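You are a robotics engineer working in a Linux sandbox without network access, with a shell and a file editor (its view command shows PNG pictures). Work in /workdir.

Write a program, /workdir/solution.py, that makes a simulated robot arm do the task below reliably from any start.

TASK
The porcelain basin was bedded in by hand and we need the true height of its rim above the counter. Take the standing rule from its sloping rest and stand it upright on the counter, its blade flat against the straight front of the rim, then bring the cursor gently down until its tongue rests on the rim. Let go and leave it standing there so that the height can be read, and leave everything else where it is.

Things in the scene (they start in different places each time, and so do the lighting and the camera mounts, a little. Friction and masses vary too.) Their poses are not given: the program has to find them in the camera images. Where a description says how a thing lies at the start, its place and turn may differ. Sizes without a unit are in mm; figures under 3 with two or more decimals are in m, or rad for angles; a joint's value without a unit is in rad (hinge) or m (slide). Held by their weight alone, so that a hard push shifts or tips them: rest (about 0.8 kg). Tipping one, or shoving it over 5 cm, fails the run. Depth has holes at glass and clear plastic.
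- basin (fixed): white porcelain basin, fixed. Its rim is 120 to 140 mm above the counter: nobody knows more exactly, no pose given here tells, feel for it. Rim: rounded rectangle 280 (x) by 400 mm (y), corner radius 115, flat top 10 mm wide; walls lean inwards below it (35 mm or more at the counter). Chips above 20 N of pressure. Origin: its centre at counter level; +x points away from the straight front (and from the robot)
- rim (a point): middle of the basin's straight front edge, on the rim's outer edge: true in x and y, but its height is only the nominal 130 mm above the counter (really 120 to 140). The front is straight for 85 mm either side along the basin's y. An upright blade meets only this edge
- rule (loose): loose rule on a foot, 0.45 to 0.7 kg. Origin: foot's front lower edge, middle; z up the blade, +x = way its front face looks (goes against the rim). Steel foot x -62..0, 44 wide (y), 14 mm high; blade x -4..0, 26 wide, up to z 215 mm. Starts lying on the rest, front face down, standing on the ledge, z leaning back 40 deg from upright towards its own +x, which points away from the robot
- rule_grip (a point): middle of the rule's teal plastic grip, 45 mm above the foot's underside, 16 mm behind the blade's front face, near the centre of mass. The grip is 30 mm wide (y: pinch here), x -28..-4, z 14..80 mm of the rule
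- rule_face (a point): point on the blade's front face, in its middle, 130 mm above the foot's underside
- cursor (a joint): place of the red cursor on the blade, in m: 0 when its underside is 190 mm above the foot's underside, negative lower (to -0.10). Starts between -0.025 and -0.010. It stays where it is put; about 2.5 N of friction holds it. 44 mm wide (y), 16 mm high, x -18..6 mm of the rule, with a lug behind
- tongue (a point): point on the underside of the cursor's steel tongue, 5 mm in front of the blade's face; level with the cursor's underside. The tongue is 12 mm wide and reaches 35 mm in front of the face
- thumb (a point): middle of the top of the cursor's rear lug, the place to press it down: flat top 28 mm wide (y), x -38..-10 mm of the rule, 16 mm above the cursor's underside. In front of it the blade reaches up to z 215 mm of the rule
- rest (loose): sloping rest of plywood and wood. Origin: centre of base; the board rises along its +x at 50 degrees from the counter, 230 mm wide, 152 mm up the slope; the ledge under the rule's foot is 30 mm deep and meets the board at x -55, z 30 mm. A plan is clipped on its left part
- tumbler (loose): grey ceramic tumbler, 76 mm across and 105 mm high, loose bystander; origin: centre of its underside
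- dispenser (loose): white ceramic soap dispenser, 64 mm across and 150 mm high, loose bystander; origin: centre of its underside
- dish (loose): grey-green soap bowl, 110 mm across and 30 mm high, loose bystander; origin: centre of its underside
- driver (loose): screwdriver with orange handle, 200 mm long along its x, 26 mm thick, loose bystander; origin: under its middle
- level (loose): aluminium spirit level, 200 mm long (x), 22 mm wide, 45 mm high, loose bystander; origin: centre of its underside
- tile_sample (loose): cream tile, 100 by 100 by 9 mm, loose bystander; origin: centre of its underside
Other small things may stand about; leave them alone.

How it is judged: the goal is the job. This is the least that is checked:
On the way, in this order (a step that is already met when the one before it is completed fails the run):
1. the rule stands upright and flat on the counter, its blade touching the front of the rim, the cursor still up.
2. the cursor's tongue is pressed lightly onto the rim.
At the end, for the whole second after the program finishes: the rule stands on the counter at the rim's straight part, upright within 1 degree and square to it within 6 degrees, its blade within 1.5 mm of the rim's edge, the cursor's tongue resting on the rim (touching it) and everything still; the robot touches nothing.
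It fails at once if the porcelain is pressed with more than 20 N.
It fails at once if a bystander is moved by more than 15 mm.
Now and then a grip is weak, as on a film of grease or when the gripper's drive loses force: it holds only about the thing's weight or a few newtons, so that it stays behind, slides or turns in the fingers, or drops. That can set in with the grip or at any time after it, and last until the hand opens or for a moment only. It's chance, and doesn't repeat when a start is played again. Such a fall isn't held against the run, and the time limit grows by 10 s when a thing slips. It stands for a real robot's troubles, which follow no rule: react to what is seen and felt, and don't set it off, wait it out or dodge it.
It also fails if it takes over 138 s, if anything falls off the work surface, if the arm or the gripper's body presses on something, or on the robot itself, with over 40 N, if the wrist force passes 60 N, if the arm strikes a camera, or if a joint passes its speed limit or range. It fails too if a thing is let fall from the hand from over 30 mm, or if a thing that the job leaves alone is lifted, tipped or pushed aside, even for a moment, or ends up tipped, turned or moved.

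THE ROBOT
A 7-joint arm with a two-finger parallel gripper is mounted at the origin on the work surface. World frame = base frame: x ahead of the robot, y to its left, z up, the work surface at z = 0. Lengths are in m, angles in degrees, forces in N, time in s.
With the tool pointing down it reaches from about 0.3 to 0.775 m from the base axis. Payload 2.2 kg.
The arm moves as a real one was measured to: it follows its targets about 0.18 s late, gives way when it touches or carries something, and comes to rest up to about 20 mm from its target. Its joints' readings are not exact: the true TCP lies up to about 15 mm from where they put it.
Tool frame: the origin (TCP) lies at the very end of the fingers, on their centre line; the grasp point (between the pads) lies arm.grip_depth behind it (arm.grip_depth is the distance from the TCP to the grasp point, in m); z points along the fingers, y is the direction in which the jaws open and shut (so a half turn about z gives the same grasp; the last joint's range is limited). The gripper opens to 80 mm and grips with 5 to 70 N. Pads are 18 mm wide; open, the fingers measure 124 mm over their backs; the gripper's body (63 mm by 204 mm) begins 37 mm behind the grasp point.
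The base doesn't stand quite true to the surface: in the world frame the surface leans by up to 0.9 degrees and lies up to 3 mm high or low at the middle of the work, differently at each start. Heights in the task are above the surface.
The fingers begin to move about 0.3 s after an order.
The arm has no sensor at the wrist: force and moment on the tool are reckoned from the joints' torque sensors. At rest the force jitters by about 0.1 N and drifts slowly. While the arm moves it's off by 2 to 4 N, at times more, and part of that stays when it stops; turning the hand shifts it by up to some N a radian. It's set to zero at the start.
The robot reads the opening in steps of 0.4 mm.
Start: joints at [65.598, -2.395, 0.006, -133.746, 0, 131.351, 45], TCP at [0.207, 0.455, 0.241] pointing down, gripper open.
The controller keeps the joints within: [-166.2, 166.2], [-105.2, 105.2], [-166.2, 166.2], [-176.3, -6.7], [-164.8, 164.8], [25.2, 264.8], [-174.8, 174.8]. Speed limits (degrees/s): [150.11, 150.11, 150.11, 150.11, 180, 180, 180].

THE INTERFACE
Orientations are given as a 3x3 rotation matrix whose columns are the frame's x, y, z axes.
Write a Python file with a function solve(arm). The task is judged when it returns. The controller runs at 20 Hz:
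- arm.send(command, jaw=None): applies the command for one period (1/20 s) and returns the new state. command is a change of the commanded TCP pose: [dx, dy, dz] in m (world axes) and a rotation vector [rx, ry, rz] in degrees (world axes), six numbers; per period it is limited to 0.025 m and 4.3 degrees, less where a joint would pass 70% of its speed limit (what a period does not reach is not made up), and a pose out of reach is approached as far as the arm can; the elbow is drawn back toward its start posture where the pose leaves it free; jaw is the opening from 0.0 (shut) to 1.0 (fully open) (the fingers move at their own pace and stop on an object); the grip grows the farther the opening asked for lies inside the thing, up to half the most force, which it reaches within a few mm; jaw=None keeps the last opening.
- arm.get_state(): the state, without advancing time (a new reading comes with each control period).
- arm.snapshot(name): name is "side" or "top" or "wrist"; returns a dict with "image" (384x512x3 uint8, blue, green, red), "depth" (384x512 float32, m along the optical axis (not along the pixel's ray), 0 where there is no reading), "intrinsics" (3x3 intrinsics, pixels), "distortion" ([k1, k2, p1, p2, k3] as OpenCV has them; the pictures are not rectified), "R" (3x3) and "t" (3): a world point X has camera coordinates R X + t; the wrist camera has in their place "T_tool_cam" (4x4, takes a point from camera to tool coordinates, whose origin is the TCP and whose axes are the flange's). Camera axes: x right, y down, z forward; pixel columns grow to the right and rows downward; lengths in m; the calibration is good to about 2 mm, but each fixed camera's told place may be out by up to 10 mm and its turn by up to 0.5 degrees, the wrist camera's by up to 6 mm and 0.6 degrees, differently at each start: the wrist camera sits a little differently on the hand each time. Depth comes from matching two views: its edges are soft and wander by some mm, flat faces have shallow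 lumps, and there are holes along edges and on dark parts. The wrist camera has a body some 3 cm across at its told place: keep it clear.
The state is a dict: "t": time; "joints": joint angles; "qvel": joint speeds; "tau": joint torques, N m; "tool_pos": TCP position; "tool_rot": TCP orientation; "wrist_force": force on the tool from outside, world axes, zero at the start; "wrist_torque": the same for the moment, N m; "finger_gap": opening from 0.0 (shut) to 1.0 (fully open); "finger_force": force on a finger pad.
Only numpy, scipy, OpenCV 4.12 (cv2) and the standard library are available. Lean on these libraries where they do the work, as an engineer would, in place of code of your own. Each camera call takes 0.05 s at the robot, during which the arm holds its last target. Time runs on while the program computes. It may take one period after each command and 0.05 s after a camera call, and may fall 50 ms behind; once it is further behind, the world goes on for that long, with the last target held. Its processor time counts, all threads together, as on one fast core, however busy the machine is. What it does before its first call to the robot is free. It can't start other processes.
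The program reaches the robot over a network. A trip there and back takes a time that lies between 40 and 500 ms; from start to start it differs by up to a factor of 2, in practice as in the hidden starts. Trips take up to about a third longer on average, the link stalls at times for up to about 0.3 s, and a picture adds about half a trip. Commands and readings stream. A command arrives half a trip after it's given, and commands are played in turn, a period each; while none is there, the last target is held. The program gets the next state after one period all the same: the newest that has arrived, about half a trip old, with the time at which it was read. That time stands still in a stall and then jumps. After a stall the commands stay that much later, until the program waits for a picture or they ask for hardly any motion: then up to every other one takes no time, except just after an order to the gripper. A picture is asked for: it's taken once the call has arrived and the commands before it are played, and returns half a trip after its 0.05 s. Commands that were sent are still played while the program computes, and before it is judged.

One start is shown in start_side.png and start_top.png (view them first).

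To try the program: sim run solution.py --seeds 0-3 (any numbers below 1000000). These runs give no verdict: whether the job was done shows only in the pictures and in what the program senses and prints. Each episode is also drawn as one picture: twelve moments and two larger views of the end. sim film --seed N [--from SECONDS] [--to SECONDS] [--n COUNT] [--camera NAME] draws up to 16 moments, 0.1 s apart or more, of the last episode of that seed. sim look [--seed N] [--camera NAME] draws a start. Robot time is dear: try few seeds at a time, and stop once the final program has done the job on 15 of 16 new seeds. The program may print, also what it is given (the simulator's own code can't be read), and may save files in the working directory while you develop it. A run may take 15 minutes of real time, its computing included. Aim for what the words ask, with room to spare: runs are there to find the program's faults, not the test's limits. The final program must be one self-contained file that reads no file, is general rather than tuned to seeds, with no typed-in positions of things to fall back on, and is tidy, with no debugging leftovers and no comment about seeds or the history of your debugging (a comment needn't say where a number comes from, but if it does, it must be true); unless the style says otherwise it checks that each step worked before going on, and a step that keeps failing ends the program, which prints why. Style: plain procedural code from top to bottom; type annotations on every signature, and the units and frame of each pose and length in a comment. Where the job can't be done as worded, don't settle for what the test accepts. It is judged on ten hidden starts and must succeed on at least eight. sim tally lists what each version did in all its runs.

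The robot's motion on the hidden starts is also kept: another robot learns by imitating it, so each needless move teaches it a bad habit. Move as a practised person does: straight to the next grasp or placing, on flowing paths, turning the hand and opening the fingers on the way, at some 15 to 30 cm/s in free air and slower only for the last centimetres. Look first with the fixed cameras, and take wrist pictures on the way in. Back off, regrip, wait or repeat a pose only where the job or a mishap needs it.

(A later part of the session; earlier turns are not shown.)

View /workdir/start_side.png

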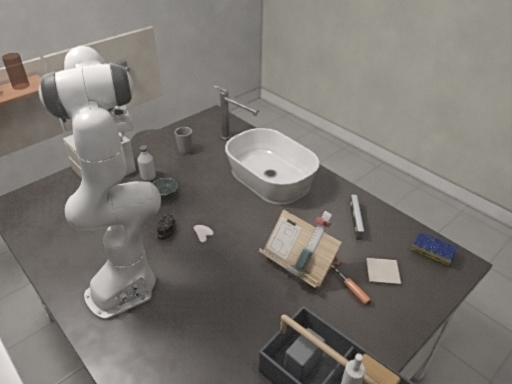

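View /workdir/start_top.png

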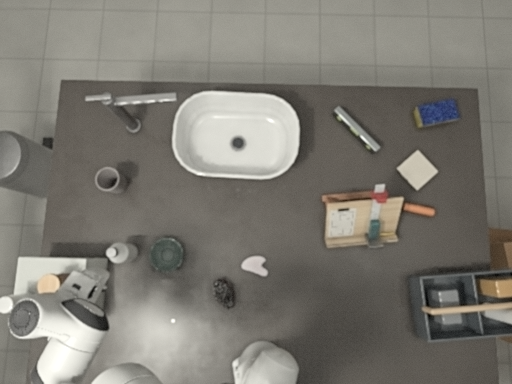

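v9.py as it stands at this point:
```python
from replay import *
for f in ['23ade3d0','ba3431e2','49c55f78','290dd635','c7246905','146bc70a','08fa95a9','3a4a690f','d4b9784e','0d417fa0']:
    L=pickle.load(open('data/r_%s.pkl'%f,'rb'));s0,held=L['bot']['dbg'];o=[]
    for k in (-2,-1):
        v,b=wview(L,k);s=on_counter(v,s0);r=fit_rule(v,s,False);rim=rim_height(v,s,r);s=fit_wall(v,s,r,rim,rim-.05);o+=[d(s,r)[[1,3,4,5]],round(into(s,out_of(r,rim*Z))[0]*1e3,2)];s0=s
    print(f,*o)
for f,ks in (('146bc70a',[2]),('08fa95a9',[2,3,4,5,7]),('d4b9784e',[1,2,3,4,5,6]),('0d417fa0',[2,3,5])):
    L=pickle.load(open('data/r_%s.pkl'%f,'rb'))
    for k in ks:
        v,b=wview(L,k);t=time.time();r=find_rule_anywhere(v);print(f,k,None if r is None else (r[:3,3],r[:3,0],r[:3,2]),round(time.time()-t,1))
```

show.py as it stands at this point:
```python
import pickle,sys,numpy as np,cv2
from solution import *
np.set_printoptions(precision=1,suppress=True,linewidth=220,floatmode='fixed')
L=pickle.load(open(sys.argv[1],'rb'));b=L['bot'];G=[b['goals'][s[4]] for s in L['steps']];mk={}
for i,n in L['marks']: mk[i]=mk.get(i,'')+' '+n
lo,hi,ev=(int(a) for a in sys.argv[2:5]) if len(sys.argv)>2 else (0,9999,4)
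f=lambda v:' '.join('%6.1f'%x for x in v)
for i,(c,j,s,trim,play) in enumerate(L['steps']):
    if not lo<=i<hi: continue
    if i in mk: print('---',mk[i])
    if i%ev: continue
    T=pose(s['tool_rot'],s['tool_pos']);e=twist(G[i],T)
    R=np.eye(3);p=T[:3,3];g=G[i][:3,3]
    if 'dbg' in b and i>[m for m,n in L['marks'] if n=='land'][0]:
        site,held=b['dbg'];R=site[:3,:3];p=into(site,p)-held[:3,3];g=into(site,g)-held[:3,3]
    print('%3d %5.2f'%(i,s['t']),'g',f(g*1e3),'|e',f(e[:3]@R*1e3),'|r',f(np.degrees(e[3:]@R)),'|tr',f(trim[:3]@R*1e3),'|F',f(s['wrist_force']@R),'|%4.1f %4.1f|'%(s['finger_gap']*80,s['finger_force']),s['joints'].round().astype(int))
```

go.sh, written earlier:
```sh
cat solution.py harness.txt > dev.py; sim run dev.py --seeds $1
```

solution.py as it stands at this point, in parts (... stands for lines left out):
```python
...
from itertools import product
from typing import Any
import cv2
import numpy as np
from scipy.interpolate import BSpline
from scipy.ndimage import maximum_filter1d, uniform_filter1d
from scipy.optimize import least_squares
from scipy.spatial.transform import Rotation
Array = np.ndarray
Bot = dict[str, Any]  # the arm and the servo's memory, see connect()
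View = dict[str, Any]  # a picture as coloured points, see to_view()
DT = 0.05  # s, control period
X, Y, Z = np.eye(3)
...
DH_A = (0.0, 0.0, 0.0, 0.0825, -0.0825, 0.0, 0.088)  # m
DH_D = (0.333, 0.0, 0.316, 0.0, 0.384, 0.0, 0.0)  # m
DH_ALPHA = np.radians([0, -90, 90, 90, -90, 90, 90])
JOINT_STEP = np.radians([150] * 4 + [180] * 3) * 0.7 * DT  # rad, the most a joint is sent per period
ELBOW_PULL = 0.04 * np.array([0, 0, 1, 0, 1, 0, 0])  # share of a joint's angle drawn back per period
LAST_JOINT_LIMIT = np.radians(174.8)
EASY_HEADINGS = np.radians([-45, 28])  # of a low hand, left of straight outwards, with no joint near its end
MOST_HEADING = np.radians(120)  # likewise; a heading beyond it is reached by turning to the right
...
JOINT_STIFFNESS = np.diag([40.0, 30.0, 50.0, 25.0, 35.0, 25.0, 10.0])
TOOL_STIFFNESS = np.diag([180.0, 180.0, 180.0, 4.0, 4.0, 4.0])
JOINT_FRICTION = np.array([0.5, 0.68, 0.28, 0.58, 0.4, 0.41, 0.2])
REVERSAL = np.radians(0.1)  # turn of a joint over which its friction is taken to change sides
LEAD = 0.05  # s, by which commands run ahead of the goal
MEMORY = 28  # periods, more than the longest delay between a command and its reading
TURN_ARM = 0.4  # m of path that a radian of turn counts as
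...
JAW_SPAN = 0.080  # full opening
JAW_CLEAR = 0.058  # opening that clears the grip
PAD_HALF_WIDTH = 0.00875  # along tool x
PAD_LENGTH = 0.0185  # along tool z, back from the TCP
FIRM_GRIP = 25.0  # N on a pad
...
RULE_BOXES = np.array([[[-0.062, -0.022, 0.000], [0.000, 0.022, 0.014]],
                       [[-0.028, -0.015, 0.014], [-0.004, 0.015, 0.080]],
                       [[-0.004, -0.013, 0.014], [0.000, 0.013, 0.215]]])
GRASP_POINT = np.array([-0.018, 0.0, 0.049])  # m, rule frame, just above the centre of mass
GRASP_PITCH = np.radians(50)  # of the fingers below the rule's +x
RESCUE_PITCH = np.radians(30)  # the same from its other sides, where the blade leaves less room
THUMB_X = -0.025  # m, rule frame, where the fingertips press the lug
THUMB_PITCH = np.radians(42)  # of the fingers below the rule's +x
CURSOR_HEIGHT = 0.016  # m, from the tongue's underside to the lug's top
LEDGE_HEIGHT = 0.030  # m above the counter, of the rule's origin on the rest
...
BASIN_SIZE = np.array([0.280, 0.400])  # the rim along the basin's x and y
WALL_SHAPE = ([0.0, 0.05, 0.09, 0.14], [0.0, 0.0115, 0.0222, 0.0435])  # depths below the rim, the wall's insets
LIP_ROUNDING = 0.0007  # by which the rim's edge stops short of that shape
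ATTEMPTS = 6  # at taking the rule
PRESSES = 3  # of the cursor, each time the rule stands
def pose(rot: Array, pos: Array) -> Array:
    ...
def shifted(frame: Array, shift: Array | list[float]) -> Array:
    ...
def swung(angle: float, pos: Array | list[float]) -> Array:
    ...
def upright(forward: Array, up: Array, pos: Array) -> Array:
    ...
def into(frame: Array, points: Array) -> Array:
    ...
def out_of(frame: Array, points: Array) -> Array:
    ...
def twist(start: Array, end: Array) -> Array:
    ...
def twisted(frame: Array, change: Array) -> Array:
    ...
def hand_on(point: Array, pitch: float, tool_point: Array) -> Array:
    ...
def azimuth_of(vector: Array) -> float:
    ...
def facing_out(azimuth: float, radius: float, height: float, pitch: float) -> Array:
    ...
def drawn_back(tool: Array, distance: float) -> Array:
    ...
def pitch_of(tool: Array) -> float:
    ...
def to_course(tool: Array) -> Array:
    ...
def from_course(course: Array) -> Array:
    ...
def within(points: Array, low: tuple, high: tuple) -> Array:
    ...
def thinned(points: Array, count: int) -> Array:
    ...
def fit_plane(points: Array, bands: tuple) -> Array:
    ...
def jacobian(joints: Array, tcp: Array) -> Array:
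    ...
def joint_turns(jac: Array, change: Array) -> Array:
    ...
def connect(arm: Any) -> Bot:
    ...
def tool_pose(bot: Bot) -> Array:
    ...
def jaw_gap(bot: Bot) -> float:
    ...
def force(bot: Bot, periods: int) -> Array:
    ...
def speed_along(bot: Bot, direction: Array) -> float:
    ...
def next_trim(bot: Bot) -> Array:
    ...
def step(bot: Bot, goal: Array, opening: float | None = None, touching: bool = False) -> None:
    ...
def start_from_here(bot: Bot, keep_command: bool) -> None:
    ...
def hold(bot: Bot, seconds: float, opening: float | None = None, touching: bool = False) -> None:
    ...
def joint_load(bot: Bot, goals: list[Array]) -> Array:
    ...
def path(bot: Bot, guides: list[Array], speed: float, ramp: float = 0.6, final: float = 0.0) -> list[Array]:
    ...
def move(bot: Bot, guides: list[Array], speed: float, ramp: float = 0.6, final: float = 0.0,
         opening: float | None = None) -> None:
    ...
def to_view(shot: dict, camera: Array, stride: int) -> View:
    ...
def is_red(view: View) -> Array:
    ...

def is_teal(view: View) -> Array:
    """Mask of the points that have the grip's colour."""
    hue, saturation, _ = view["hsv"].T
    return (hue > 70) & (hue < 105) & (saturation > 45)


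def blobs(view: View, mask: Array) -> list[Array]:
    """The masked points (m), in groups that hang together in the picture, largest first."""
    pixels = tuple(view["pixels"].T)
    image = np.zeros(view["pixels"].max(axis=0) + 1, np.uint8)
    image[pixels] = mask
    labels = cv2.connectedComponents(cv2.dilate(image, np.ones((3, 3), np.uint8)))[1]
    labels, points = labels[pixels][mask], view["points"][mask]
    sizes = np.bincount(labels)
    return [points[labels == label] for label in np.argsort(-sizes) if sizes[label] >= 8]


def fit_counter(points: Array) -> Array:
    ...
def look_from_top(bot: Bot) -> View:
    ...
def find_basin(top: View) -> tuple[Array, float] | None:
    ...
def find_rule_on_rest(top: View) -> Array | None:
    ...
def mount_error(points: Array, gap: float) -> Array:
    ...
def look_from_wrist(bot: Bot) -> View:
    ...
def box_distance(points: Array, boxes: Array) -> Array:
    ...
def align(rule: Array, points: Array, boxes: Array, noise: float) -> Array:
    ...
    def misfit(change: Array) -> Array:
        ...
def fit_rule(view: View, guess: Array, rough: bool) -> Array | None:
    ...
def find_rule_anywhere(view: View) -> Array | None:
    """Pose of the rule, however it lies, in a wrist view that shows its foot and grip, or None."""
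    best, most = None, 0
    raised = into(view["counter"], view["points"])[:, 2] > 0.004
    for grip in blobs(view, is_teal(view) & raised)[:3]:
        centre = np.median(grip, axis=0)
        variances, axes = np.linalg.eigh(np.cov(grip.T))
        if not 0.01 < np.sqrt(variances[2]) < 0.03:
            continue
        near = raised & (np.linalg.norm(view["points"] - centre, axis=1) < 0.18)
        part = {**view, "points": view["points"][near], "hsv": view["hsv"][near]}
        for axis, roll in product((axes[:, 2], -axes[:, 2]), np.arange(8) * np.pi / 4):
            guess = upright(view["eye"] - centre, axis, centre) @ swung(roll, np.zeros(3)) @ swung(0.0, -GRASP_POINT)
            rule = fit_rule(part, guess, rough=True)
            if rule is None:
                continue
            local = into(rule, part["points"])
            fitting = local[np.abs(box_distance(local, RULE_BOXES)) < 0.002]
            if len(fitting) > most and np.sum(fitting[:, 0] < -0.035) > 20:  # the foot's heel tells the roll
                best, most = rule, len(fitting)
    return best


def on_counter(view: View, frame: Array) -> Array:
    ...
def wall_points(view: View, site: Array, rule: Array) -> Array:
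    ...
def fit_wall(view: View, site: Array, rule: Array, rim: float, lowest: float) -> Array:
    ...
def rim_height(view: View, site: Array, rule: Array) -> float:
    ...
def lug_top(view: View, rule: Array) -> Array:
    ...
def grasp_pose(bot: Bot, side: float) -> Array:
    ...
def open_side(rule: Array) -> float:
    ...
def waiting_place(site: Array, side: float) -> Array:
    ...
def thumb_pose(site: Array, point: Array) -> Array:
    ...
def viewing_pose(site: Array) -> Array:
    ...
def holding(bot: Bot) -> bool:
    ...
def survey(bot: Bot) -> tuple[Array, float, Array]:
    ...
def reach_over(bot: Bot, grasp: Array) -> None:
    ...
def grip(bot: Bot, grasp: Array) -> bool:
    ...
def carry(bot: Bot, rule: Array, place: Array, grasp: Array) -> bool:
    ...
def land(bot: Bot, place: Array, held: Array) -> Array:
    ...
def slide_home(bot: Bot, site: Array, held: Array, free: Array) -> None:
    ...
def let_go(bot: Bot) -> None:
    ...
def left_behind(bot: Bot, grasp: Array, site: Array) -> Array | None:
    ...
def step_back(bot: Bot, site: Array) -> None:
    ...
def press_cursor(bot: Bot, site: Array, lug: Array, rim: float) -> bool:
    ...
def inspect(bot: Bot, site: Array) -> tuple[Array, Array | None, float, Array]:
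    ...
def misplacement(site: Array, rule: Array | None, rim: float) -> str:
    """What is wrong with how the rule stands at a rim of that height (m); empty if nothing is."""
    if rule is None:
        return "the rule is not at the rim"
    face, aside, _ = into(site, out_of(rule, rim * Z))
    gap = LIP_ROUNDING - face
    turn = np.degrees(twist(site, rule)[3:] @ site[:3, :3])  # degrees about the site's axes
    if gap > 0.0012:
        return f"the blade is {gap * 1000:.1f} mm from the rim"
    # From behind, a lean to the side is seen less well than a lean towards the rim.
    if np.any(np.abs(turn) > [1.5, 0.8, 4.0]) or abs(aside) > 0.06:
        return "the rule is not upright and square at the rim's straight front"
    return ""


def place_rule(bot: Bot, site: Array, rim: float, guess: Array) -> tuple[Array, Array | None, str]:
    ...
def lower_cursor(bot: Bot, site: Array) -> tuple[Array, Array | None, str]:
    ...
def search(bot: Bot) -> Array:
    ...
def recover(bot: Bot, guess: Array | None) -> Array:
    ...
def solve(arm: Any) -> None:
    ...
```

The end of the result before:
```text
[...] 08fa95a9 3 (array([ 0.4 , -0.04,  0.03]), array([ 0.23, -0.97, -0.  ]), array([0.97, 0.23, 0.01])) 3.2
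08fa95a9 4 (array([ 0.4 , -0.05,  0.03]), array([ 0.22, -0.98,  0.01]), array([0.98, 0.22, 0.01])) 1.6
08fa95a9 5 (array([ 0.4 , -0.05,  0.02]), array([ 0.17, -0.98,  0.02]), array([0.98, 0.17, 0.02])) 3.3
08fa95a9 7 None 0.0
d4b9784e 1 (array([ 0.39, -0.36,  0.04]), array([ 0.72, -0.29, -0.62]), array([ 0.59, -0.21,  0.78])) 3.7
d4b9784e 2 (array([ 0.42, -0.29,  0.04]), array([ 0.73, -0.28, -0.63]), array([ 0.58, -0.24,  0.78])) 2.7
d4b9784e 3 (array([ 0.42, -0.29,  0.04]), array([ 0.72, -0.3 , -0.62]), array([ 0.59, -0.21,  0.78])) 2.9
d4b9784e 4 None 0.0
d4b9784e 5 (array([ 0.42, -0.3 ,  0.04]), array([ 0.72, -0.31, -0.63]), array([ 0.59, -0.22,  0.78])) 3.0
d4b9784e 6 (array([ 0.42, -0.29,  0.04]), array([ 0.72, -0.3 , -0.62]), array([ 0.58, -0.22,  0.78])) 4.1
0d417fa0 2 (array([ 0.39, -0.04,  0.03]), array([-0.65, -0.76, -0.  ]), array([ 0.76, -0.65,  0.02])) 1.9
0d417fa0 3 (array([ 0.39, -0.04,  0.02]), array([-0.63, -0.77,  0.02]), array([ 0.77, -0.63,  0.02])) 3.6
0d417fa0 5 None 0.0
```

```bash
cd /workdir && python3 - <<'E'
s=open('solution.py').read()
def rep(a,b):
    global s
    assert s.count(a)==1,(s.count(a),a)
    s=s.replace(a,b)
rep("[1.5, 0.8, 4.0]","[3.0, 0.8, 4.0]")
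rep('''def blobs(view: View, mask: Array) -> list[Array]:
    """The masked points (m), in groups that hang together in the picture, largest first."""''','''def blobs(view: View, mask: Array, reach: int = 3) -> list[Array]:
    """The masked points (m), in groups that hang together within reach (pixels), largest first."""''')
rep("cv2.dilate(image, np.ones((3, 3), np.uint8))","cv2.dilate(image, np.ones((reach, reach), np.uint8))")
rep("blobs(view, is_teal(view) & raised)","blobs(view, is_teal(view) & raised, reach=9)")
open('solution.py','w').write(s)
E
OMP_NUM_THREADS=1 python3 v9.py | tail -15; sh go.sh 10-12
```

```bash
cd /workdir && sed -n 1,80p solution.py; sed -n '/the steps/,$p' solution.py; awk 'length>120' solution.py
```

```text
146bc70a 2 (array([ 0.43, -0.05,  0.  ]), array([ 0.23,  0.02, -0.97]), array([0.97, 0.03, 0.23])) 1.7
08fa95a9 2 (array([ 0.4 , -0.05,  0.03]), array([ 0.23, -0.97,  0.02]), array([0.97, 0.23, 0.02])) 3.3
08fa95a9 3 (array([ 0.4 , -0.04,  0.03]), array([ 0.23, -0.97, -0.  ]), array([0.97, 0.23, 0.01])) 3.1
08fa95a9 4 (array([ 0.4 , -0.05,  0.03]), array([ 0.22, -0.98,  0.01]), array([0.98, 0.22, 0.01])) 1.8
08fa95a9 5 (array([ 0.4 , -0.05,  0.02]), array([ 0.17, -0.98,  0.02]), array([0.98, 0.17, 0.02])) 3.3
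08fa95a9 7 (array([ 0.47, -0.02,  0.01]), array([ 0.46, -0.89,  0.03]), array([-0.01,  0.03,  1.  ])) 3.2
d4b9784e 1 (array([ 0.39, -0.36,  0.04]), array([ 0.72, -0.29, -0.62]), array([ 0.59, -0.21,  0.78])) 3.3
d4b9784e 2 (array([ 0.42, -0.29,  0.04]), array([ 0.73, -0.28, -0.63]), array([ 0.58, -0.24,  0.78])) 2.4
d4b9784e 3 (array([ 0.42, -0.29,  0.04]), array([ 0.72, -0.3 , -0.62]), array([ 0.59, -0.21,  0.78])) 2.3
d4b9784e 4 None 0.0
d4b9784e 5 (array([ 0.42, -0.3 ,  0.04]), array([ 0.72, -0.31, -0.63]), array([ 0.59, -0.22,  0.78])) 2.4
d4b9784e 6 (array([ 0.42, -0.29,  0.04]), array([ 0.72, -0.31, -0.62]), array([ 0.58, -0.21,  0.78])) 2.9
0d417fa0 2 (array([ 0.39, -0.04,  0.03]), array([-0.65, -0.76, -0.  ]), array([ 0.76, -0.65,  0.02])) 1.2
0d417fa0 3 (array([ 0.39, -0.04,  0.02]), array([-0.63, -0.78,  0.01]), array([ 0.78, -0.63,  0.02])) 2.5
0d417fa0 5 (array([0.46, 0.02, 0.01]), array([ 0.53, -0.85,  0.03]), array([-0.01,  0.03,  1.  ])) 2.5
seed 10: ran (27.91 s, 0.43 s of it while the program computed)
  peaks (forces smoothed over 0.04 s; joint_speed as a share of its limit): {'wrist_N': 12.29, 'joint_speed': 0.4}
  printed:
    15.6 land held [-4.93 -1.8   0.99 -1.13  0.21 -0.54] lag 10.9
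    17.5 home [-0.16  0.57 -0.75] [-6.21 -0.73  9.04]
    20.4 insp [ 0.91 -6.03 -0.89 -0.07 -0.08  0.75] face 0.72 rim 129.5 tongue 46.09
    26.3 insp [ 0.9  -6.31 -0.69 -0.   -0.07  0.39] face 0.75 rim 129.5 tongue 0.18
    The rule stands at the rim and its cursor is down, at about 129 mm.
    data/r_359ffdc1.pkl
seed 11: ran (36.28 s, 0.52 s of it while the program computed)
  peaks (forces smoothed over 0.04 s; joint_speed as a share of its limit): {'wrist_N': 9.81, 'joint_speed': 0.55}
  printed:
    Mishap: the rule slipped on the way.
    24.2 land held [-3.58 -2.25 -3.91  0.05 -0.24  0.52] lag 10.6
    25.9 home [-1.52  2.   -1.  ] [-4.27 -1.2   8.57]
    28.7 insp [ 0.74 -3.28 -0.43 -0.08 -0.06  0.36] face 0.62 rim 122.6 tongue 46.51
    34.7 insp [ 0.73 -4.66 -0.43  0.06  0.03 -0.25] face 0.80 rim 122.6 tongue 0.32
    The rule stands at the rim and its cursor is down, at about 123 mm.
    data/r_74eed8ce.pkl
seed 12: ran (28.05 s, 0.45 s of it while the program computed)
  peaks (forces smoothed over 0.04 s; joint_speed as a share of its limit): {'wrist_N': 11.55, 'joint_speed': 0.55}
  printed:
    15.8 land held [-4.25 -1.97 -0.3  -1.17  0.04 -0.02] lag 12.1
    17.6 home [-0.67  0.38 -0.04] [-5.61 -0.59  8.05]
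    20.5 insp [ 0.86 -0.87 -0.47  0.66 -0.08 -0.38] face 0.67 rim 138.4 tongue 28.03
    26.5 insp [ 0.75 -6.05 -0.43 -1.21  0.02  0.02] face 0.81 rim 138.3 tongue 0.27
    The rule stands at the rim and its cursor is down, at about 138 mm.
    data/r_307061c3.pkl
seed 10 drawn, picture: /workdir/pics/film_25_10.png
seed 11 drawn, picture: /workdir/pics/film_25_11.png
seed 12 drawn, picture: /workdir/pics/film_25_12.png
3 run
```

```text
"""Stand the rule against the basin's rim and bring its cursor down onto the rim.

Lengths are in m, forces in N, times in s and angles in rad, unless a comment says otherwise.
A pose is a 4x4 matrix that takes points from the named frame to the world frame.
A twist is a shift (m) and a rotation vector (rad) about the pose's origin, both in world axes.
Frames:
  world  the robot's base, as the joint readings tell it
  tool   origin at the TCP, z along the fingers, y across the jaws, wrist camera on its +x side
  rule   origin at the middle of the foot's front lower edge, z up the blade, +x out of its face
  site   the rule's frame once it stands on the counter against the rim's straight front
"""
from itertools import product
from typing import Any

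import cv2
import numpy as np
from scipy.interpolate import BSpline
from scipy.ndimage import maximum_filter1d, uniform_filter1d
from scipy.optimize import least_squares
from scipy.spatial.transform import Rotation

Array = np.ndarray
Bot = dict[str, Any]  # the arm and the servo's memory, see connect()
View = dict[str, Any]  # a picture as coloured points, see to_view()

DT = 0.05  # s, control period
X, Y, Z = np.eye(3)

# The arm: modified Denavit-Hartenberg table, and what its controller does with the joints.
DH_A = (0.0, 0.0, 0.0, 0.0825, -0.0825, 0.0, 0.088)  # m
DH_D = (0.333, 0.0, 0.316, 0.0, 0.384, 0.0, 0.0)  # m
DH_ALPHA = np.radians([0, -90, 90, 90, -90, 90, 90])
JOINT_STEP = np.radians([150] * 4 + [180] * 3) * 0.7 * DT  # rad, the most a joint is sent per period
ELBOW_PULL = 0.04 * np.array([0, 0, 1, 0, 1, 0, 0])  # share of a joint's angle drawn back per period
LAST_JOINT_LIMIT = np.radians(174.8)
EASY_HEADINGS = np.radians([-45, 28])  # of a low hand, left of straight outwards, with no joint near its end
MOST_HEADING = np.radians(120)  # likewise; a heading beyond it is reached by turning to the right
# Springs and friction of the servo, on one common scale; only their ratios (rad, m) matter.
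JOINT_STIFFNESS = np.diag([40.0, 30.0, 50.0, 25.0, 35.0, 25.0, 10.0])
TOOL_STIFFNESS = np.diag([180.0, 180.0, 180.0, 4.0, 4.0, 4.0])
JOINT_FRICTION = np.array([0.5, 0.68, 0.28, 0.58, 0.4, 0.41, 0.2])
REVERSAL = np.radians(0.1)  # turn of a joint over which its friction is taken to change sides
LEAD = 0.05  # s, by which commands run ahead of the goal
MEMORY = 28  # periods, more than the longest delay between a command and its reading
TURN_ARM = 0.4  # m of path that a radian of turn counts as

# The hand (m).
JAW_SPAN = 0.080  # full opening
JAW_CLEAR = 0.058  # opening that clears the grip
PAD_HALF_WIDTH = 0.00875  # along tool x
PAD_LENGTH = 0.0185  # along tool z, back from the TCP
FIRM_GRIP = 25.0  # N on a pad

# The rule (m, rule frame): lower and upper corners of its foot, grip and blade.
RULE_BOXES = np.array([[[-0.062, -0.022, 0.000], [0.000, 0.022, 0.014]],
                       [[-0.028, -0.015, 0.014], [-0.004, 0.015, 0.080]],
                       [[-0.004, -0.013, 0.014], [0.000, 0.013, 0.215]]])
GRASP_POINT = np.array([-0.018, 0.0, 0.049])  # m, rule frame, just above the centre of mass
GRASP_PITCH = np.radians(50)  # of the fingers below the rule's +x
RESCUE_PITCH = np.radians(30)  # the same from its other sides, where the blade leaves less room
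THUMB_X = -0.025  # m, rule frame, where the fingertips press the lug
THUMB_PITCH = np.radians(42)  # of the fingers below the rule's +x
CURSOR_HEIGHT = 0.016  # m, from the tongue's underside to the lug's top
LEDGE_HEIGHT = 0.030  # m above the counter, of the rule's origin on the rest

# The basin (m).
BASIN_SIZE = np.array([0.280, 0.400])  # the rim along the basin's x and y
WALL_SHAPE = ([0.0, 0.05, 0.09, 0.14], [0.0, 0.0115, 0.0222, 0.0435])  # depths below the rim, the wall's insets
LIP_ROUNDING = 0.0007  # by which the rim's edge stops short of that shape

ATTEMPTS = 6  # at taking the rule
PRESSES = 3  # of the cursor, each time the rule stands


# ---------------------------------------------------------------- geometry

def pose(rot: Array, pos: Array) -> Array:
    """Pose from a rotation matrix and a position (m)."""
    result = np.eye(4)
    result[:3, :3], result[:3, 3] = rot, pos
# ---------------------------------------------------------------- the steps

def grasp_pose(bot: Bot, side: float) -> Array:
    """Tool pose in the rule's frame that holds it by the grip; side is the hand's heading there."""
    pads = -bot["arm"].grip_depth * Z
    if side == 0:
        return hand_on(GRASP_POINT, GRASP_PITCH, pads)
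    return swung(side, [-0.014, 0.0, 0.055]) @ hand_on(-0.005 * X, RESCUE_PITCH, pads)


def open_side(rule: Array) -> float:
    """Heading of the hand in the rule's frame at which to take it: 0, from behind, if the arm can."""
    sides = np.radians([0, 90, -90, 180])
    outwards = swung(azimuth_of(rule[:3, 3]) + np.mean(EASY_HEADINGS), np.zeros(3))[:3, 0]
    wanted = rule[:3, :3].T @ (0.3 * outwards - Z)
    return float(sides[np.argmax(wanted[0] * np.cos(sides) + wanted[1] * np.sin(sides) + [0.15, 0.0, 0.0, -0.1])])


def waiting_place(site: Array, side: float) -> Array:
    """Pose of the rule before the site, as near to square as a hand on that side of it can turn it."""
    if side == 0:
        return site @ swung(0.0, -0.045 * X)
    heading, room = (EASY_HEADINGS[1], 0.11) if side > 0 else (EASY_HEADINGS[0], 0.085)  # room (m) for the next grasp
    return site @ swung(azimuth_of(site[:3, 3]) + heading - side - azimuth_of(site[:3, 0]), -room * X)


def thumb_pose(site: Array, point: Array) -> Array:
    """Tool pose that puts the fingertips' lower edge on a point (m, site frame)."""
    return site @ hand_on(point, THUMB_PITCH, PAD_HALF_WIDTH * X)


def viewing_pose(site: Array) -> Array:
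    """Tool pose behind the standing rule's top, from which the rim, grip and cursor are in view."""
    return thumb_pose(site, np.array([-0.052, 0.0, 0.208]))


def holding(bot: Bot) -> bool:
    """Whether the jaws are shut on something about as wide as the rule."""
    return 0.022 < jaw_gap(bot) < 0.034


def survey(bot: Bot) -> tuple[Array, float, Array]:
    """From the top camera, roughly: the site's pose, the rim's height (m) and the rule's pose."""
    for _ in range(ATTEMPTS):
        top = look_from_top(bot)
        basin, rule = find_basin(top), find_rule_on_rest(top)
        if basin is not None and rule is not None:
            return *basin, rule
    raise RuntimeError(f"the top camera does not show the {'basin' if basin is None else 'rule on its rest'}")


def reach_over(bot: Bot, grasp: Array) -> None:
    """Bring the open hand to where it sees the rule's foot and grip, just short of a grasp (tool pose)."""
    start, course = bot["goals"][-1], to_course(grasp)
    if pitch_of(grasp) < np.radians(100):
        # The last joint is near its end here, so the rest of the turn is left for the way down.
        course[3] = min(course[3], azimuth_of(course[:3]) + np.radians(17))
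    over = from_course(course) @ swung(0.0, [0.012, 0.0, -0.07])
    guides = [shifted(over, min(0.11, 0.5 * np.linalg.norm(over[:3, 3] - start[:3, 3])) * Z), over]
    azimuths = azimuth_of(start[:3, 3]), azimuth_of(over[:3, 3])
    if np.ptp(azimuths) > 0.8:
        middle = from_course(0.4 * to_course(start) + 0.6 * to_course(over))
        middle[:3, 3] = facing_out(np.mean(azimuths), 0.47, 0.25, 0.0)[:3, 3]
        guides.insert(0, middle)
    move(bot, guides, 0.3, opening=JAW_SPAN)


def grip(bot: Bot, grasp: Array) -> bool:
    """Go to a grasp (tool pose) and shut the jaws. Tells whether they hold the rule firmly."""
    move(bot, [drawn_back(grasp, 0.04), grasp], 0.13, 0.5, opening=JAW_CLEAR)
    for _ in range(40):
        miss = np.linalg.norm(tool_pose(bot)[:3, 3] - grasp[:3, 3])
        if miss < 0.004:
            break
        hold(bot, DT)
    if miss > 0.007:
        return False
    for _ in range(50):
        hold(bot, DT, 0.0, touching=True)
        if bot["states"][-1]["finger_force"] > FIRM_GRIP:
            return holding(bot)
    return False


def carry(bot: Bot, rule: Array, place: Array, grasp: Array) -> bool:
    """Lift the rule from its pose and bring it upright over a place (pose). Tells whether it came along.

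    grasp is the tool's pose in the rule's frame. If the grip weakens as the lift begins, the rule is put back.
    """
    start, end = bot["goals"][-1], place @ shifted(grasp, 0.05 * Z)
    azimuth, radius, height = azimuth_of(end[:3, 3]), np.linalg.norm(end[:2, 3]), end[2, 3]
    # Tipping the hand up in the arm's own plane, and low, keeps the wrist from flipping over.
    dip = [facing_out(azimuth + 0.13, radius - 0.095, height - 0.02, np.radians(84)),
           facing_out(azimuth - 0.05, radius, height, np.radians(66)), end]
    if pitch_of(end) < np.radians(40):  # a grip from the side is swung round only once it is upright
        dip = [facing_out(azimuth, radius + 0.02, height, pitch) for pitch in np.radians([80, 55, 30])] + [end]
    if rule[2, 2] > 0.98:  # standing
        guides = [shifted(start, 0.05 * Z), end]
    elif rule[2, 2] > 0.6 and rule[2, 3] - place[2, 3] > LEDGE_HEIGHT / 2:  # on the rest, which it leaves sideways
        guides = [shifted(start, 0.13 * Z), shifted(start, 0.1 * Z + 0.19 * rule[:3, 1])] + dip
    else:  # fallen; its blade is drawn from under the rim and raised before it is swung round
        lifted = shifted(start, 0.08 * Z - 0.04 * rule[:3, 2])
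        heading = np.clip(to_course(start)[3], *azimuth_of(lifted[:3, 3]) + EASY_HEADINGS)
        raised = swung(heading, lifted[:3, 3]) @ hand_on(0.1 * Z, np.radians(85), np.zeros(3))
        guides = [lifted, shifted(lifted, 0.1 * Z), raised] + dip
    for goal in path(bot, guides, 0.26):
        step(bot, goal)
        if not holding(bot):
            return False
        if bot["states"][-1]["finger_force"] < FIRM_GRIP and np.linalg.norm(goal[:3, 3] - start[:3, 3]) < 0.05:
            move(bot, [start], 0.15, 0.3)
            return False
    return True


def land(bot: Bot, place: Array, held: Array) -> Array:
    """Stand the rule 10 mm behind a place (its pose); held is the tool's pose in the rule's frame.

    Returns the force (N, world axes) felt just before it touched down. Stops if the rule is lost.
    """
    up, forces = place[:3, 2], []
    leaning = twisted(held, np.radians(0.5) * np.r_[0, 0, 0, Y])  # the wrist gives way backwards on landing
    guides = [place @ shifted(leaning, [-0.012, 0.0, 0.035]), place @ shifted(leaning, [-0.01, 0.0, 0.006])]
    for goal in path(bot, guides, 0.09, 0.5, final=0.009):
        step(bot, goal)
        if not holding(bot):
            break
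    for _ in range(70):
        height = into(place, tool_pose(bot)[:3, 3])[2] - held[2, 3]
        forces.append(force(bot, 4))
        free = np.median(forces[:10], axis=0)
        if (forces[-1] - free) @ up > (2.5 if height < 0.004 else 10.0) or height < -0.006 or not holding(bot):
            break
        step(bot, shifted(bot["goals"][-1], -up * 0.009 * DT), touching=height < 0.003)
    return free


def slide_home(bot: Bot, site: Array, held: Array, free: Array) -> None:
    """Slide the standing rule until its blade meets the rim; held and free are as in land()."""
    forward = site[:3, 0]
    for _ in range(120):
        step(bot, shifted(bot["goals"][-1], forward * 0.007 * DT), touching=True)
        beyond = into(site, tool_pose(bot)[:3, 3])[0] - held[0, 3]
        push = (free - force(bot, 4)) @ forward
        stalled = push > 4.0 and beyond > -0.0045 and speed_along(bot, forward) < 0.001
        if stalled or push > 12.0 or beyond > 0.007 or not holding(bot):
            break


def let_go(bot: Bot) -> None:
    """Open the jaws, and stop pushing as they come free."""
    hold(bot, 0.25, JAW_CLEAR, touching=True)
    start_from_here(bot, keep_command=False)
    hold(bot, 0.3, touching=True)


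def left_behind(bot: Bot, grasp: Array, site: Array) -> Array | None:
    """Where a rule that has just left the jaws will stand (its pose), or None if it will topple.

    grasp is the tool's pose in the rule's frame.
    """
    rule = tool_pose(bot) @ np.linalg.inv(grasp)
    if rule[2, 2] < np.cos(np.radians(22)):
        return None
    return upright(rule[:3, 0], Z, np.r_[rule[:2, 3], site[2, 3]])


def step_back(bot: Bot, site: Array) -> None:
    """Draw the open fingers off the grip and up behind the cursor, shutting them on the way."""
    start, end = bot["goals"][-1], viewing_pose(site)
    forward, up = site[:3, 0], site[:3, 2]
    guides = [shifted(start, 0.04 * up - 0.07 * forward), shifted(end, -0.03 * forward - 0.05 * up), end]
    for goal in path(bot, guides, 0.2):
        step(bot, goal, 0.0 if (goal[:3, 3] - start[:3, 3]) @ up > 0.075 else None)


def press_cursor(bot: Bot, site: Array, lug: Array, rim: float) -> bool:
    """Press the lug (m, site frame) down until the tongue bears on the rim (m, height), and lift off.

    Tells whether the rim was felt.
    """
    up = site[:3, 2]
    lowest = np.array([lug[0] + 0.001, lug[1], rim + CURSOR_HEIGHT])  # the slant keeps the blade on the rim
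    move(bot, [thumb_pose(site, lug + 0.03 * Z), thumb_pose(site, lug + 0.004 * Z)], 0.07, 0.4, final=0.03)
    slant = (lug - lowest) / max(lug[2] - lowest[2], 0.03)
    left, forces = lug[2] + 0.004 - lowest[2], []  # m still to go
    for _ in range(200):
        above = into(site, out_of(tool_pose(bot), PAD_HALF_WIDTH * X))[2] - lowest[2]
        if above > 0.003 or len(forces) < 5:
            forces.append(force(bot, 1) @ up)
        felt = above < 0.003 and force(bot, 4) @ up - np.median(forces[-10:]) > 2.5
        if felt or left < -0.018:
            break
        left -= np.clip((left + 0.003) * 2.0, 0.007, 0.035) * DT
        # The arm is stiffest along its fingers, so the last push is aimed back to come out straight down.
        step(bot, thumb_pose(site, lowest + slant * left + 0.45 * min(0.0, left + 0.004) * X), touching=left < 0.004)
    start_from_here(bot, keep_command=False)
    move(bot, [thumb_pose(site, lowest + 0.04 * Z), viewing_pose(site)], 0.15, 0.5)
    return felt


def inspect(bot: Bot, site: Array) -> tuple[Array, Array | None, float, Array]:
    """From the viewing pose: the poses of the site and the rule (None if it is gone), and in the
    site's frame the rim's height (m) and the place (m) of the top of the cursor's lug."""
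    view = look_from_wrist(bot)
    site = on_counter(view, site)
    rule = fit_rule(view, site, rough=False)
    if rule is None:
        return site, None, 0.0, np.zeros(3)
    rim = rim_height(view, site, rule)
    site = fit_wall(view, site, rule, rim, rim - 0.05)
    return site, rule, rim, into(site, lug_top(view, rule))


def misplacement(site: Array, rule: Array | None, rim: float) -> str:
    """What is wrong with how the rule stands at a rim of that height (m); empty if nothing is."""
    if rule is None:
        return "the rule is not at the rim"
    face, aside, _ = into(site, out_of(rule, rim * Z))
    gap = LIP_ROUNDING - face
    turn = np.degrees(twist(site, rule)[3:] @ site[:3, :3])  # degrees about the site's axes
    if gap > 0.0012:
        return f"the blade is {gap * 1000:.1f} mm from the rim"
    # From behind, a lean to the side is seen less well than a lean towards the rim.
    if np.any(np.abs(turn) > [3.0, 0.8, 4.0]) or abs(aside) > 0.06:
        return "the rule is not upright and square at the rim's straight front"
    return ""


def place_rule(bot: Bot, site: Array, rim: float, guess: Array) -> tuple[Array, Array | None, str]:
    """Take the rule from near a guessed pose, stand it at the site and go to the viewing pose.

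    rim is the rim's height (m). Returns the site's pose, the rule's (None if it is lost), and the
    mishap, if there was one.
    """
    side = open_side(guess)
    grasp = grasp_pose(bot, side)
    reach_over(bot, guess @ grasp)
    view = look_from_wrist(bot)
    rule = fit_rule(view, guess, rough=True)
    if rule is None:
        return site, None, "the rule is not where it was thought to be"
    site = shifted(site, (on_counter(view, rule)[2, 3] - site[2, 3]) * Z)

    if not grip(bot, rule @ grasp):
        return site, rule, "the jaws did not get a firm grip"
    if not carry(bot, rule, waiting_place(site, side), grasp):
        stayed = np.linalg.norm(tool_pose(bot)[:3, 3] - (rule @ grasp)[:3, 3]) < 0.07
        return site, rule if stayed else left_behind(bot, grasp, site), "the rule slipped on the way"

    view = look_from_wrist(bot)
    if not holding(bot):
        return site, left_behind(bot, grasp, site), "the rule slipped on the way"
    site = on_counter(view, site)
    rule = fit_rule(view, tool_pose(bot) @ np.linalg.inv(grasp), rough=True)
    held = grasp if rule is None else np.linalg.inv(rule) @ tool_pose(bot)
    slip = twist(grasp, held)
    if rule is None or side != 0 or np.linalg.norm(slip[:3]) > 0.018 or np.linalg.norm(slip[3:]) > np.radians(9):
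        land(bot, waiting_place(site, side), held)
        return site, left_behind(bot, held, site), "the rule does not sit squarely in the hand"

    site = fit_wall(view, site, rule, rim, 0.008)
    free = land(bot, site, held)
    if holding(bot):
        slide_home(bot, site, held, free)
    if not holding(bot):
        return site, left_behind(bot, held, site), "the rule slipped as it was set down"
    let_go(bot)
    step_back(bot, site)
    return site, site, ""


def lower_cursor(bot: Bot, site: Array) -> tuple[Array, Array | None, str]:
    """Check that the rule stands at the site, and press its cursor until it is seen on the rim.

    Returns the same as place_rule().
    """
    felt = False
    for presses in range(PRESSES + 1):
        site, rule, rim, lug = inspect(bot, site)
        mishap = misplacement(site, rule, rim)
        if mishap:
            return site, rule, mishap
        if felt and lug[2] - CURSOR_HEIGHT - rim < 0.0015:
            print(f"The rule stands at the rim and its cursor is down, at about {rim * 1000:.0f} mm.")
            return site, rule, ""
        if presses < PRESSES:
            felt = press_cursor(bot, site, lug, rim)
    raise RuntimeError("the cursor does not come to rest on the rim")


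def search(bot: Bot) -> Array:
    """Pose of the rule, looked for from above the place where the hand lost it, then around that."""
    start = bot["goals"][-1]
    azimuth, radius, guides = azimuth_of(start[:3, 3]), np.linalg.norm(start[:2, 3]), []
    if pitch_of(start) < np.radians(65):  # the way of carry(), backwards
        radius = max(radius - 0.06, min(radius, 0.45))
        guides.append(facing_out(azimuth, radius, 0.08, np.radians(75)))
    guides.append(facing_out(azimuth, radius, max(start[2, 3], 0.1) + 0.02, np.radians(105)))
    for swing in (-0.25, -0.7, 0.25):
        move(bot, guides + [facing_out(azimuth + swing, 0.43, 0.28, np.pi / 2)], 0.25, opening=JAW_SPAN)
        rule, guides = find_rule_anywhere(look_from_wrist(bot)), []
        if rule is not None:
            return rule
    raise RuntimeError("the rule is nowhere to be seen")


def recover(bot: Bot, guess: Array | None) -> Array:
    """After a mishap: free the fingers, and return the guessed pose of the rule or search for it."""
    hold(bot, bot["lag"] * DT, touching=True)
    let_go(bot)
    if guess is None:
        return search(bot)
    if np.linalg.norm(into(guess, bot["goals"][-1][:3, 3]) - GRASP_POINT) < 0.06:
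        move(bot, [drawn_back(bot["goals"][-1], 0.07)], 0.2, 0.4)
    return guess


def solve(arm: Any) -> None:
    """Do the job, taking the rule anew after a mishap; print why if it can't be done."""
    bot = connect(arm)
    try:
        site, rim, rule = survey(bot)
        for attempt in range(ATTEMPTS):
            site, rule, mishap = place_rule(bot, site, rim, recover(bot, rule) if attempt else rule)
            if not mishap:
                site, rule, mishap = lower_cursor(bot, site)
            if not mishap:
                return
            print(f"Mishap: {mishap}.")
        raise RuntimeError(f"{ATTEMPTS} attempts failed")
    except RuntimeError as reason:
        print(f"Giving up: {reason}.")
```

```bash
cd /workdir && python3 show.py data/r_74eed8ce.pkl 136 300 3 | cut -c1-160; sim tally | tail -2
```

```text
138  8.07 g  459.8 -353.7   75.3 |e   -0.1    0.6    3.1 |r    0.3   -0.2   -1.4 |tr    1.9   -4.2    8.2 |F    1.2    1.0    0.7 |58.0  0.0| [ -39   26    1 -1
141  8.20 g  459.8 -353.7   75.3 |e   -0.1    0.4    3.1 |r    0.3   -0.2   -1.3 |tr    1.9   -4.2    8.2 |F    2.1    0.7    0.6 |58.0  0.0| [ -39   26    1 -1
144  8.36 g  459.8 -353.7   75.3 |e   -0.1    0.4    3.1 |r    0.3   -0.2   -1.3 |tr    1.9   -4.2    8.2 |F    2.0   -0.0    0.8 |58.0  0.0| [ -39   26    1 -1
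147  8.52 g  459.8 -353.7   75.3 |e   -0.0    0.5    3.1 |r    0.3   -0.2   -1.2 |tr    1.9   -4.2    8.2 |F    1.7    0.1    0.5 |50.5  0.0| [ -39   26    2 -1
150  8.68 g  459.8 -353.7   75.3 |e    0.0    0.6    3.1 |r    0.3   -0.2   -1.2 |tr    1.9   -4.2    8.2 |F    0.2    3.5    0.5 |35.0  1.2| [ -39   26    2 -1
---  carry
153  8.83 g  459.8 -353.7   75.3 |e    0.7    1.2    3.2 |r    0.3   -0.2   -1.1 |tr    1.9   -4.2    8.2 |F   -0.2    1.4    0.9 |29.8 34.7| [ -39   26    2 -1
156  8.97 g  459.8 -353.7   79.7 |e    0.8    0.9   -1.1 |r    0.3   -0.2   -1.0 |tr    1.7   -4.6    7.2 |F    0.7    0.5   -0.3 |29.8 29.3| [ -39   26    2 -1
159  9.12 g  459.7 -352.7   96.8 |e    0.8   -0.0  -18.1 |r    0.3   -0.2   -1.0 |tr    1.5   -4.8    6.5 |F    0.6    0.1   -0.3 |29.8 29.0| [ -39   26    2 -1
162  9.27 g  459.6 -346.7  127.3 |e    0.9   -6.1  -48.7 |r    0.2   -0.1   -0.9 |tr    1.4   -4.9    5.9 |F    1.0    0.8   -1.2 |29.8 29.0| [ -39   26    2 -1
165  9.42 g  458.9 -327.1  159.9 |e    1.7  -25.8  -80.9 |r    0.0   -0.0   -0.6 |tr    1.3   -5.0    5.6 |F    0.5    1.4   -2.0 |29.8 29.0| [ -39   26    2 -1
168  9.57 g  457.3 -293.2  178.0 |e    3.5  -59.7  -87.3 |r    0.1    0.2   -0.8 |tr    1.2   -5.0    5.8 |F    1.7   -0.2   -3.7 |29.8 29.0| [ -40   25    2 -1
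171  9.71 g  455.0 -254.8  181.4 |e    7.4  -96.1  -64.2 |r    0.1    0.4   -1.1 |tr    1.2   -5.0    5.9 |F    0.2    2.2   -0.7 |22.2  0.0| [ -40   22    2 -1
---  recover
174  9.84 g  454.1 -242.0  180.7 |e   11.7  -97.6  -27.1 |r    0.1    0.3   -0.6 |tr    1.2   -5.0    5.9 |F    0.7   -0.0    2.2 | 2.3  0.0| [ -40   17    3 -1
177 10.03 g  454.1 -242.0  180.7 |e   14.2  -56.5    6.8 |r   -0.2   -0.1    0.1 |tr    1.2   -5.0    5.9 |F    1.1    1.3    1.0 | 0.4  0.0| [ -38   10    5 -1
180 10.17 g  454.1 -242.0  180.7 |e   11.2  -13.6   10.1 |r    0.0    0.3    0.8 |tr    1.2   -5.0    5.9 |F    1.8    1.2    1.7 | 0.4  0.0| [ -36    7    7 -1
183 10.26 g  454.1 -242.0  180.7 |e    8.4    5.1    7.9 |r    0.0    0.5    1.2 |tr    1.2   -5.0    5.9 |F    1.8    3.8    0.7 | 0.4  0.0| [ -35    5    7 -1
---  let_go
186 10.46 g  454.1 -242.0  180.7 |e    2.7    6.7    4.8 |r   -0.0    0.5    0.9 |tr    1.2   -5.0    5.9 |F    1.6    1.1    0.4 | 0.4  0.0| [ -35    5    7 -1
189 10.62 g  454.1 -242.0  180.7 |e    1.3    3.8    4.7 |r   -0.1    0.5    0.6 |tr    1.2   -5.0    5.9 |F    1.6    0.6   -0.0 | 0.4  0.0| [ -35    5    7 -1
192 10.76 g  455.4 -238.2  185.3 |e    0.1   -0.2    0.1 |r   -0.0   -0.0   -0.0 |tr    1.2   -5.0    5.9 |F    2.2    0.3    0.3 | 0.4  0.0| [ -35    5    7 -1
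195 10.88 g  455.4 -238.2  185.3 |e    0.1   -0.2    0.0 |r   -0.0   -0.1   -0.0 |tr    1.2   -5.0    5.9 |F    2.1    0.4    0.2 | 0.4  0.0| [ -35    5    7 -1
---  reach_over
198 11.07 g  455.3 -239.4  185.5 |e    0.2    0.9   -0.1 |r   -0.1   -0.1    0.3 |tr    1.1   -4.9    5.9 |F    2.4    0.3    0.5 | 6.0  0.0| [ -35    5    7 -1
201 11.22 g  454.8 -246.9  186.7 |e    1.1    8.6   -0.3 |r   -0.2   -0.1    2.0 |tr    1.1   -4.9    5.8 |F    1.9    0.6    0.3 |20.3  0.0| [ -35    5    7 -1
204 11.36 g  453.5 -263.5  188.7 |e    2.7   25.3   -1.6 |r   -0.2   -0.1    5.6 |tr    1.0   -4.9    5.5 |F    2.6    1.0    0.6 |33.5  0.0| [ -35    5    7 -1
207 11.49 g  451.8 -286.4  189.7 |e    4.4   48.2   -2.6 |r   -0.2   -0.1   10.6 |tr    0.8   -4.9    5.1 |F    2.9    0.6   -0.0 |46.7  0.0| [ -35    5    7 -1
210 11.68 g  449.9 -310.5  187.2 |e    3.3   64.9    1.1 |r   -0.2    0.0   14.2 |tr    0.7   -5.0    4.8 |F    1.4    2.1    0.0 |65.5  0.0| [ -35    5    6 -1
213 11.82 g  448.2 -332.9  177.9 |e    2.3   71.7   14.1 |r   -0.2    0.2   15.8 |tr    1.0   -4.7    4.6 |F    2.5    0.8    1.1 |78.0  0.0| [ -35    5    5 -1
216 11.97 g  447.2 -345.8  160.0 |e    0.3   58.2   34.1 |r   -0.3    0.1   13.4 |tr    1.3   -4.4    4.4 |F    2.5    1.8    1.1 |79.8  0.0| [ -36    6    3 -1
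219 12.09 g  447.1 -348.0  147.0 |e   -1.6   40.2   45.3 |r   -0.3    0.1    9.8 |tr    1.4   -4.1    4.3 |F    1.1    0.7    0.2 |79.8  0.0| [ -37    8    2 -1
222 12.27 g  447.1 -348.1  144.9 |e   -4.7   14.4   37.4 |r   -0.1    0.4    4.3 |tr    1.5   -4.1    4.3 |F    2.0    0.1    1.0 |79.8  0.0| [ -38   11    1 -1
225 12.41 g  447.1 -348.1  144.9 |e   -5.2    1.1   21.0 |r   -0.2    0.5    1.8 |tr    1.6   -4.1    4.2 |F    1.8    0.5    2.2 |79.8  0.0| [ -38   14    0 -1
---  grip
228 13.11 g  443.2 -350.3  140.1 |e    0.0   -0.1    0.4 |r   -0.0   -0.0   -0.2 |tr    5.7   -1.9    8.7 |F    1.6    2.0   -0.1 |79.8  0.0| [ -38   17    0 -1
231 13.31 g  444.0 -350.5  138.8 |e   -0.9    0.1    1.8 |r    0.0    0.0   -1.4 |tr    5.7   -1.8    8.7 |F    1.4    1.8   -0.3 |79.8  0.0| [ -38   17    0 -1
234 13.47 g  445.8 -350.8  135.9 |e   -2.6    0.4    4.6 |r    0.1    0.1   -3.7 |tr    5.6   -1.8    8.6 |F    1.4    2.0   -0.4 |79.8  0.0| [ -38   17    0 -1
237 13.61 g  447.9 -351.2  132.1 |e   -4.7    0.8    8.4 |r    0.1    0.1   -6.5 |tr    5.6   -1.8    8.6 |F    1.0    1.5   -0.4 |79.8  0.0| [ -38   17    0 -1
240 13.70 g  450.0 -351.6  127.8 |e   -6.4    1.1   13.0 |r    0.2    0.2   -9.2 |tr    5.6   -1.8    8.6 |F    1.5    1.1   -0.9 |77.2  0.0| [ -38   17    0 -1
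243 13.91 g  452.1 -352.0  122.7 |e   -5.4    2.7   18.9 |r    0.1    0.1   -9.3 |tr    5.4   -1.8    8.4 |F    1.9    0.7    0.1 |59.5  0.0| [ -38   17    0 -1
246 14.07 g  454.2 -352.4  116.6 |e   -4.8    4.1   22.1 |r    0.1    0.1   -9.0 |tr    4.8   -2.1    7.8 |F    1.6   -0.2    1.8 |58.0  0.0| [ -38   18    0 -1
249 14.21 g  456.3 -352.9  109.0 |e   -4.5    5.0   25.2 |r    0.1    0.1   -9.0 |tr    4.2   -2.5    7.3 |F    0.7    1.5    1.2 |58.0  0.0| [ -38   18    1 -1
252 14.37 g  458.3 -353.4   98.7 |e   -4.4    5.2   29.5 |r    0.2    0.1   -8.6 |tr    3.7   -3.0    7.2 |F    1.5    0.1    0.7 |58.0  0.0| [ -38   19    1 -1
255 14.52 g  459.8 -353.8   86.1 |e   -4.4    4.9   35.7 |r    0.2    0.1   -7.8 |tr    3.4   -3.4    7.3 |F    2.1    1.1    1.6 |58.0  0.0| [ -39   20    1 -1
258 14.68 g  460.3 -354.0   78.1 |e   -3.5    4.1   35.6 |r    0.1    0.1   -5.7 |tr    3.3   -3.7    7.3 |F    2.2    0.7    2.6 |58.0  0.0| [ -39   21    2 -1
261 14.78 g  460.3 -354.0   76.7 |e   -2.6    3.4   30.1 |r    0.0    0.0   -4.1 |tr    3.2   -3.8    7.4 |F    1.1    1.5    0.1 |58.0  0.0| [ -40   22    2 -1
264 14.97 g  460.3 -354.0   76.7 |e   -1.5    2.2   14.6 |r   -0.1    0.0   -2.2 |tr    3.2   -3.9    7.3 |F    2.0    0.5    0.6 |58.0  0.0| [ -41   25    3 -1
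267 15.11 g  460.3 -354.0   76.7 |e   -1.2    1.6    5.0 |r    0.0    0.1   -1.8 |tr    3.3   -4.0    7.2 |F    1.6    0.3    0.1 |58.0  0.0| [ -41   26    3 -1
270 15.11 g  460.3 -354.0   76.7 |e   -1.2    1.6    5.0 |r    0.0    0.1   -1.8 |tr    3.4   -4.2    7.3 |F    1.6    0.3    0.1 |58.0  0.0| [ -41   26    3 -1
273 15.39 g  460.3 -354.0   76.7 |e    0.6    0.7    1.9 |r    0.0    0.0   -1.6 |tr    3.6   -4.4    6.7 |F    1.2    1.6    1.2 |58.0  0.0| [ -41   26    3 -1
276 15.54 g  460.3 -354.0   76.7 |e    1.2    0.5    2.3 |r    0.0   -0.1   -1.6 |tr    3.6   -4.4    6.7 |F    1.0    1.4    0.7 |58.0  0.0| [ -41   26    4 -1
279 15.71 g  460.3 -354.0   76.7 |e    1.2    0.4    2.4 |r    0.0   -0.1   -1.4 |tr    3.6   -4.4    6.7 |F    1.8    1.2    0.8 |58.0  0.0| [ -41   26    4 -1
282 15.87 g  460.3 -354.0   76.7 |e    1.1    0.3    2.5 |r    0.0   -0.1   -1.1 |tr    3.6   -4.4    6.7 |F    1.8    0.5    1.1 |58.0  0.0| [ -42   26    4 -1
285 16.02 g  460.3 -354.0   76.7 |e    1.0    0.1    2.5 |r    0.0   -0.1   -1.0 |tr    3.6   -4.4    6.7 |F    1.5    1.0    0.7 |57.6  0.0| [ -42   26    4 -1
288 16.16 g  460.3 -354.0   76.7 |e    1.0    0.1    2.6 |r    0.0   -0.1   -1.0 |tr    3.6   -4.4    6.7 |F    1.6    0.9    0.7 |47.1  0.0| [ -42   26    4 -1
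291 16.30 g  460.3 -354.0   76.7 |e    1.3    0.5    2.5 |r    0.0   -0.1   -1.0 |tr    3.6   -4.4    6.7 |F    0.6    3.6    1.4 |33.5  0.9| [ -42   26    4 -1
---  carry
294 16.46 g  460.3 -354.0   77.3 |e    1.8    1.0    2.1 |r    0.0   -0.1   -0.9 |tr    3.4   -4.5    6.4 |F    1.5    2.1    1.0 |29.8 34.9| [ -42   26    4 -1
297 16.59 g  460.3 -353.9   85.1 |e    1.8    0.8   -5.7 |r    0.0   -0.1   -0.9 |tr    2.9   -4.8    5.7 |F    1.5    2.2    1.0 |29.8 34.9| [ -42   26    4 -1
version 11, dev.py: 3 runs, on seeds 10-12; peak wrist force 12 N, highest fall 0 mm, largest shift of a thing to be left alone 2 mm
The program as it stands hasn't run.
```

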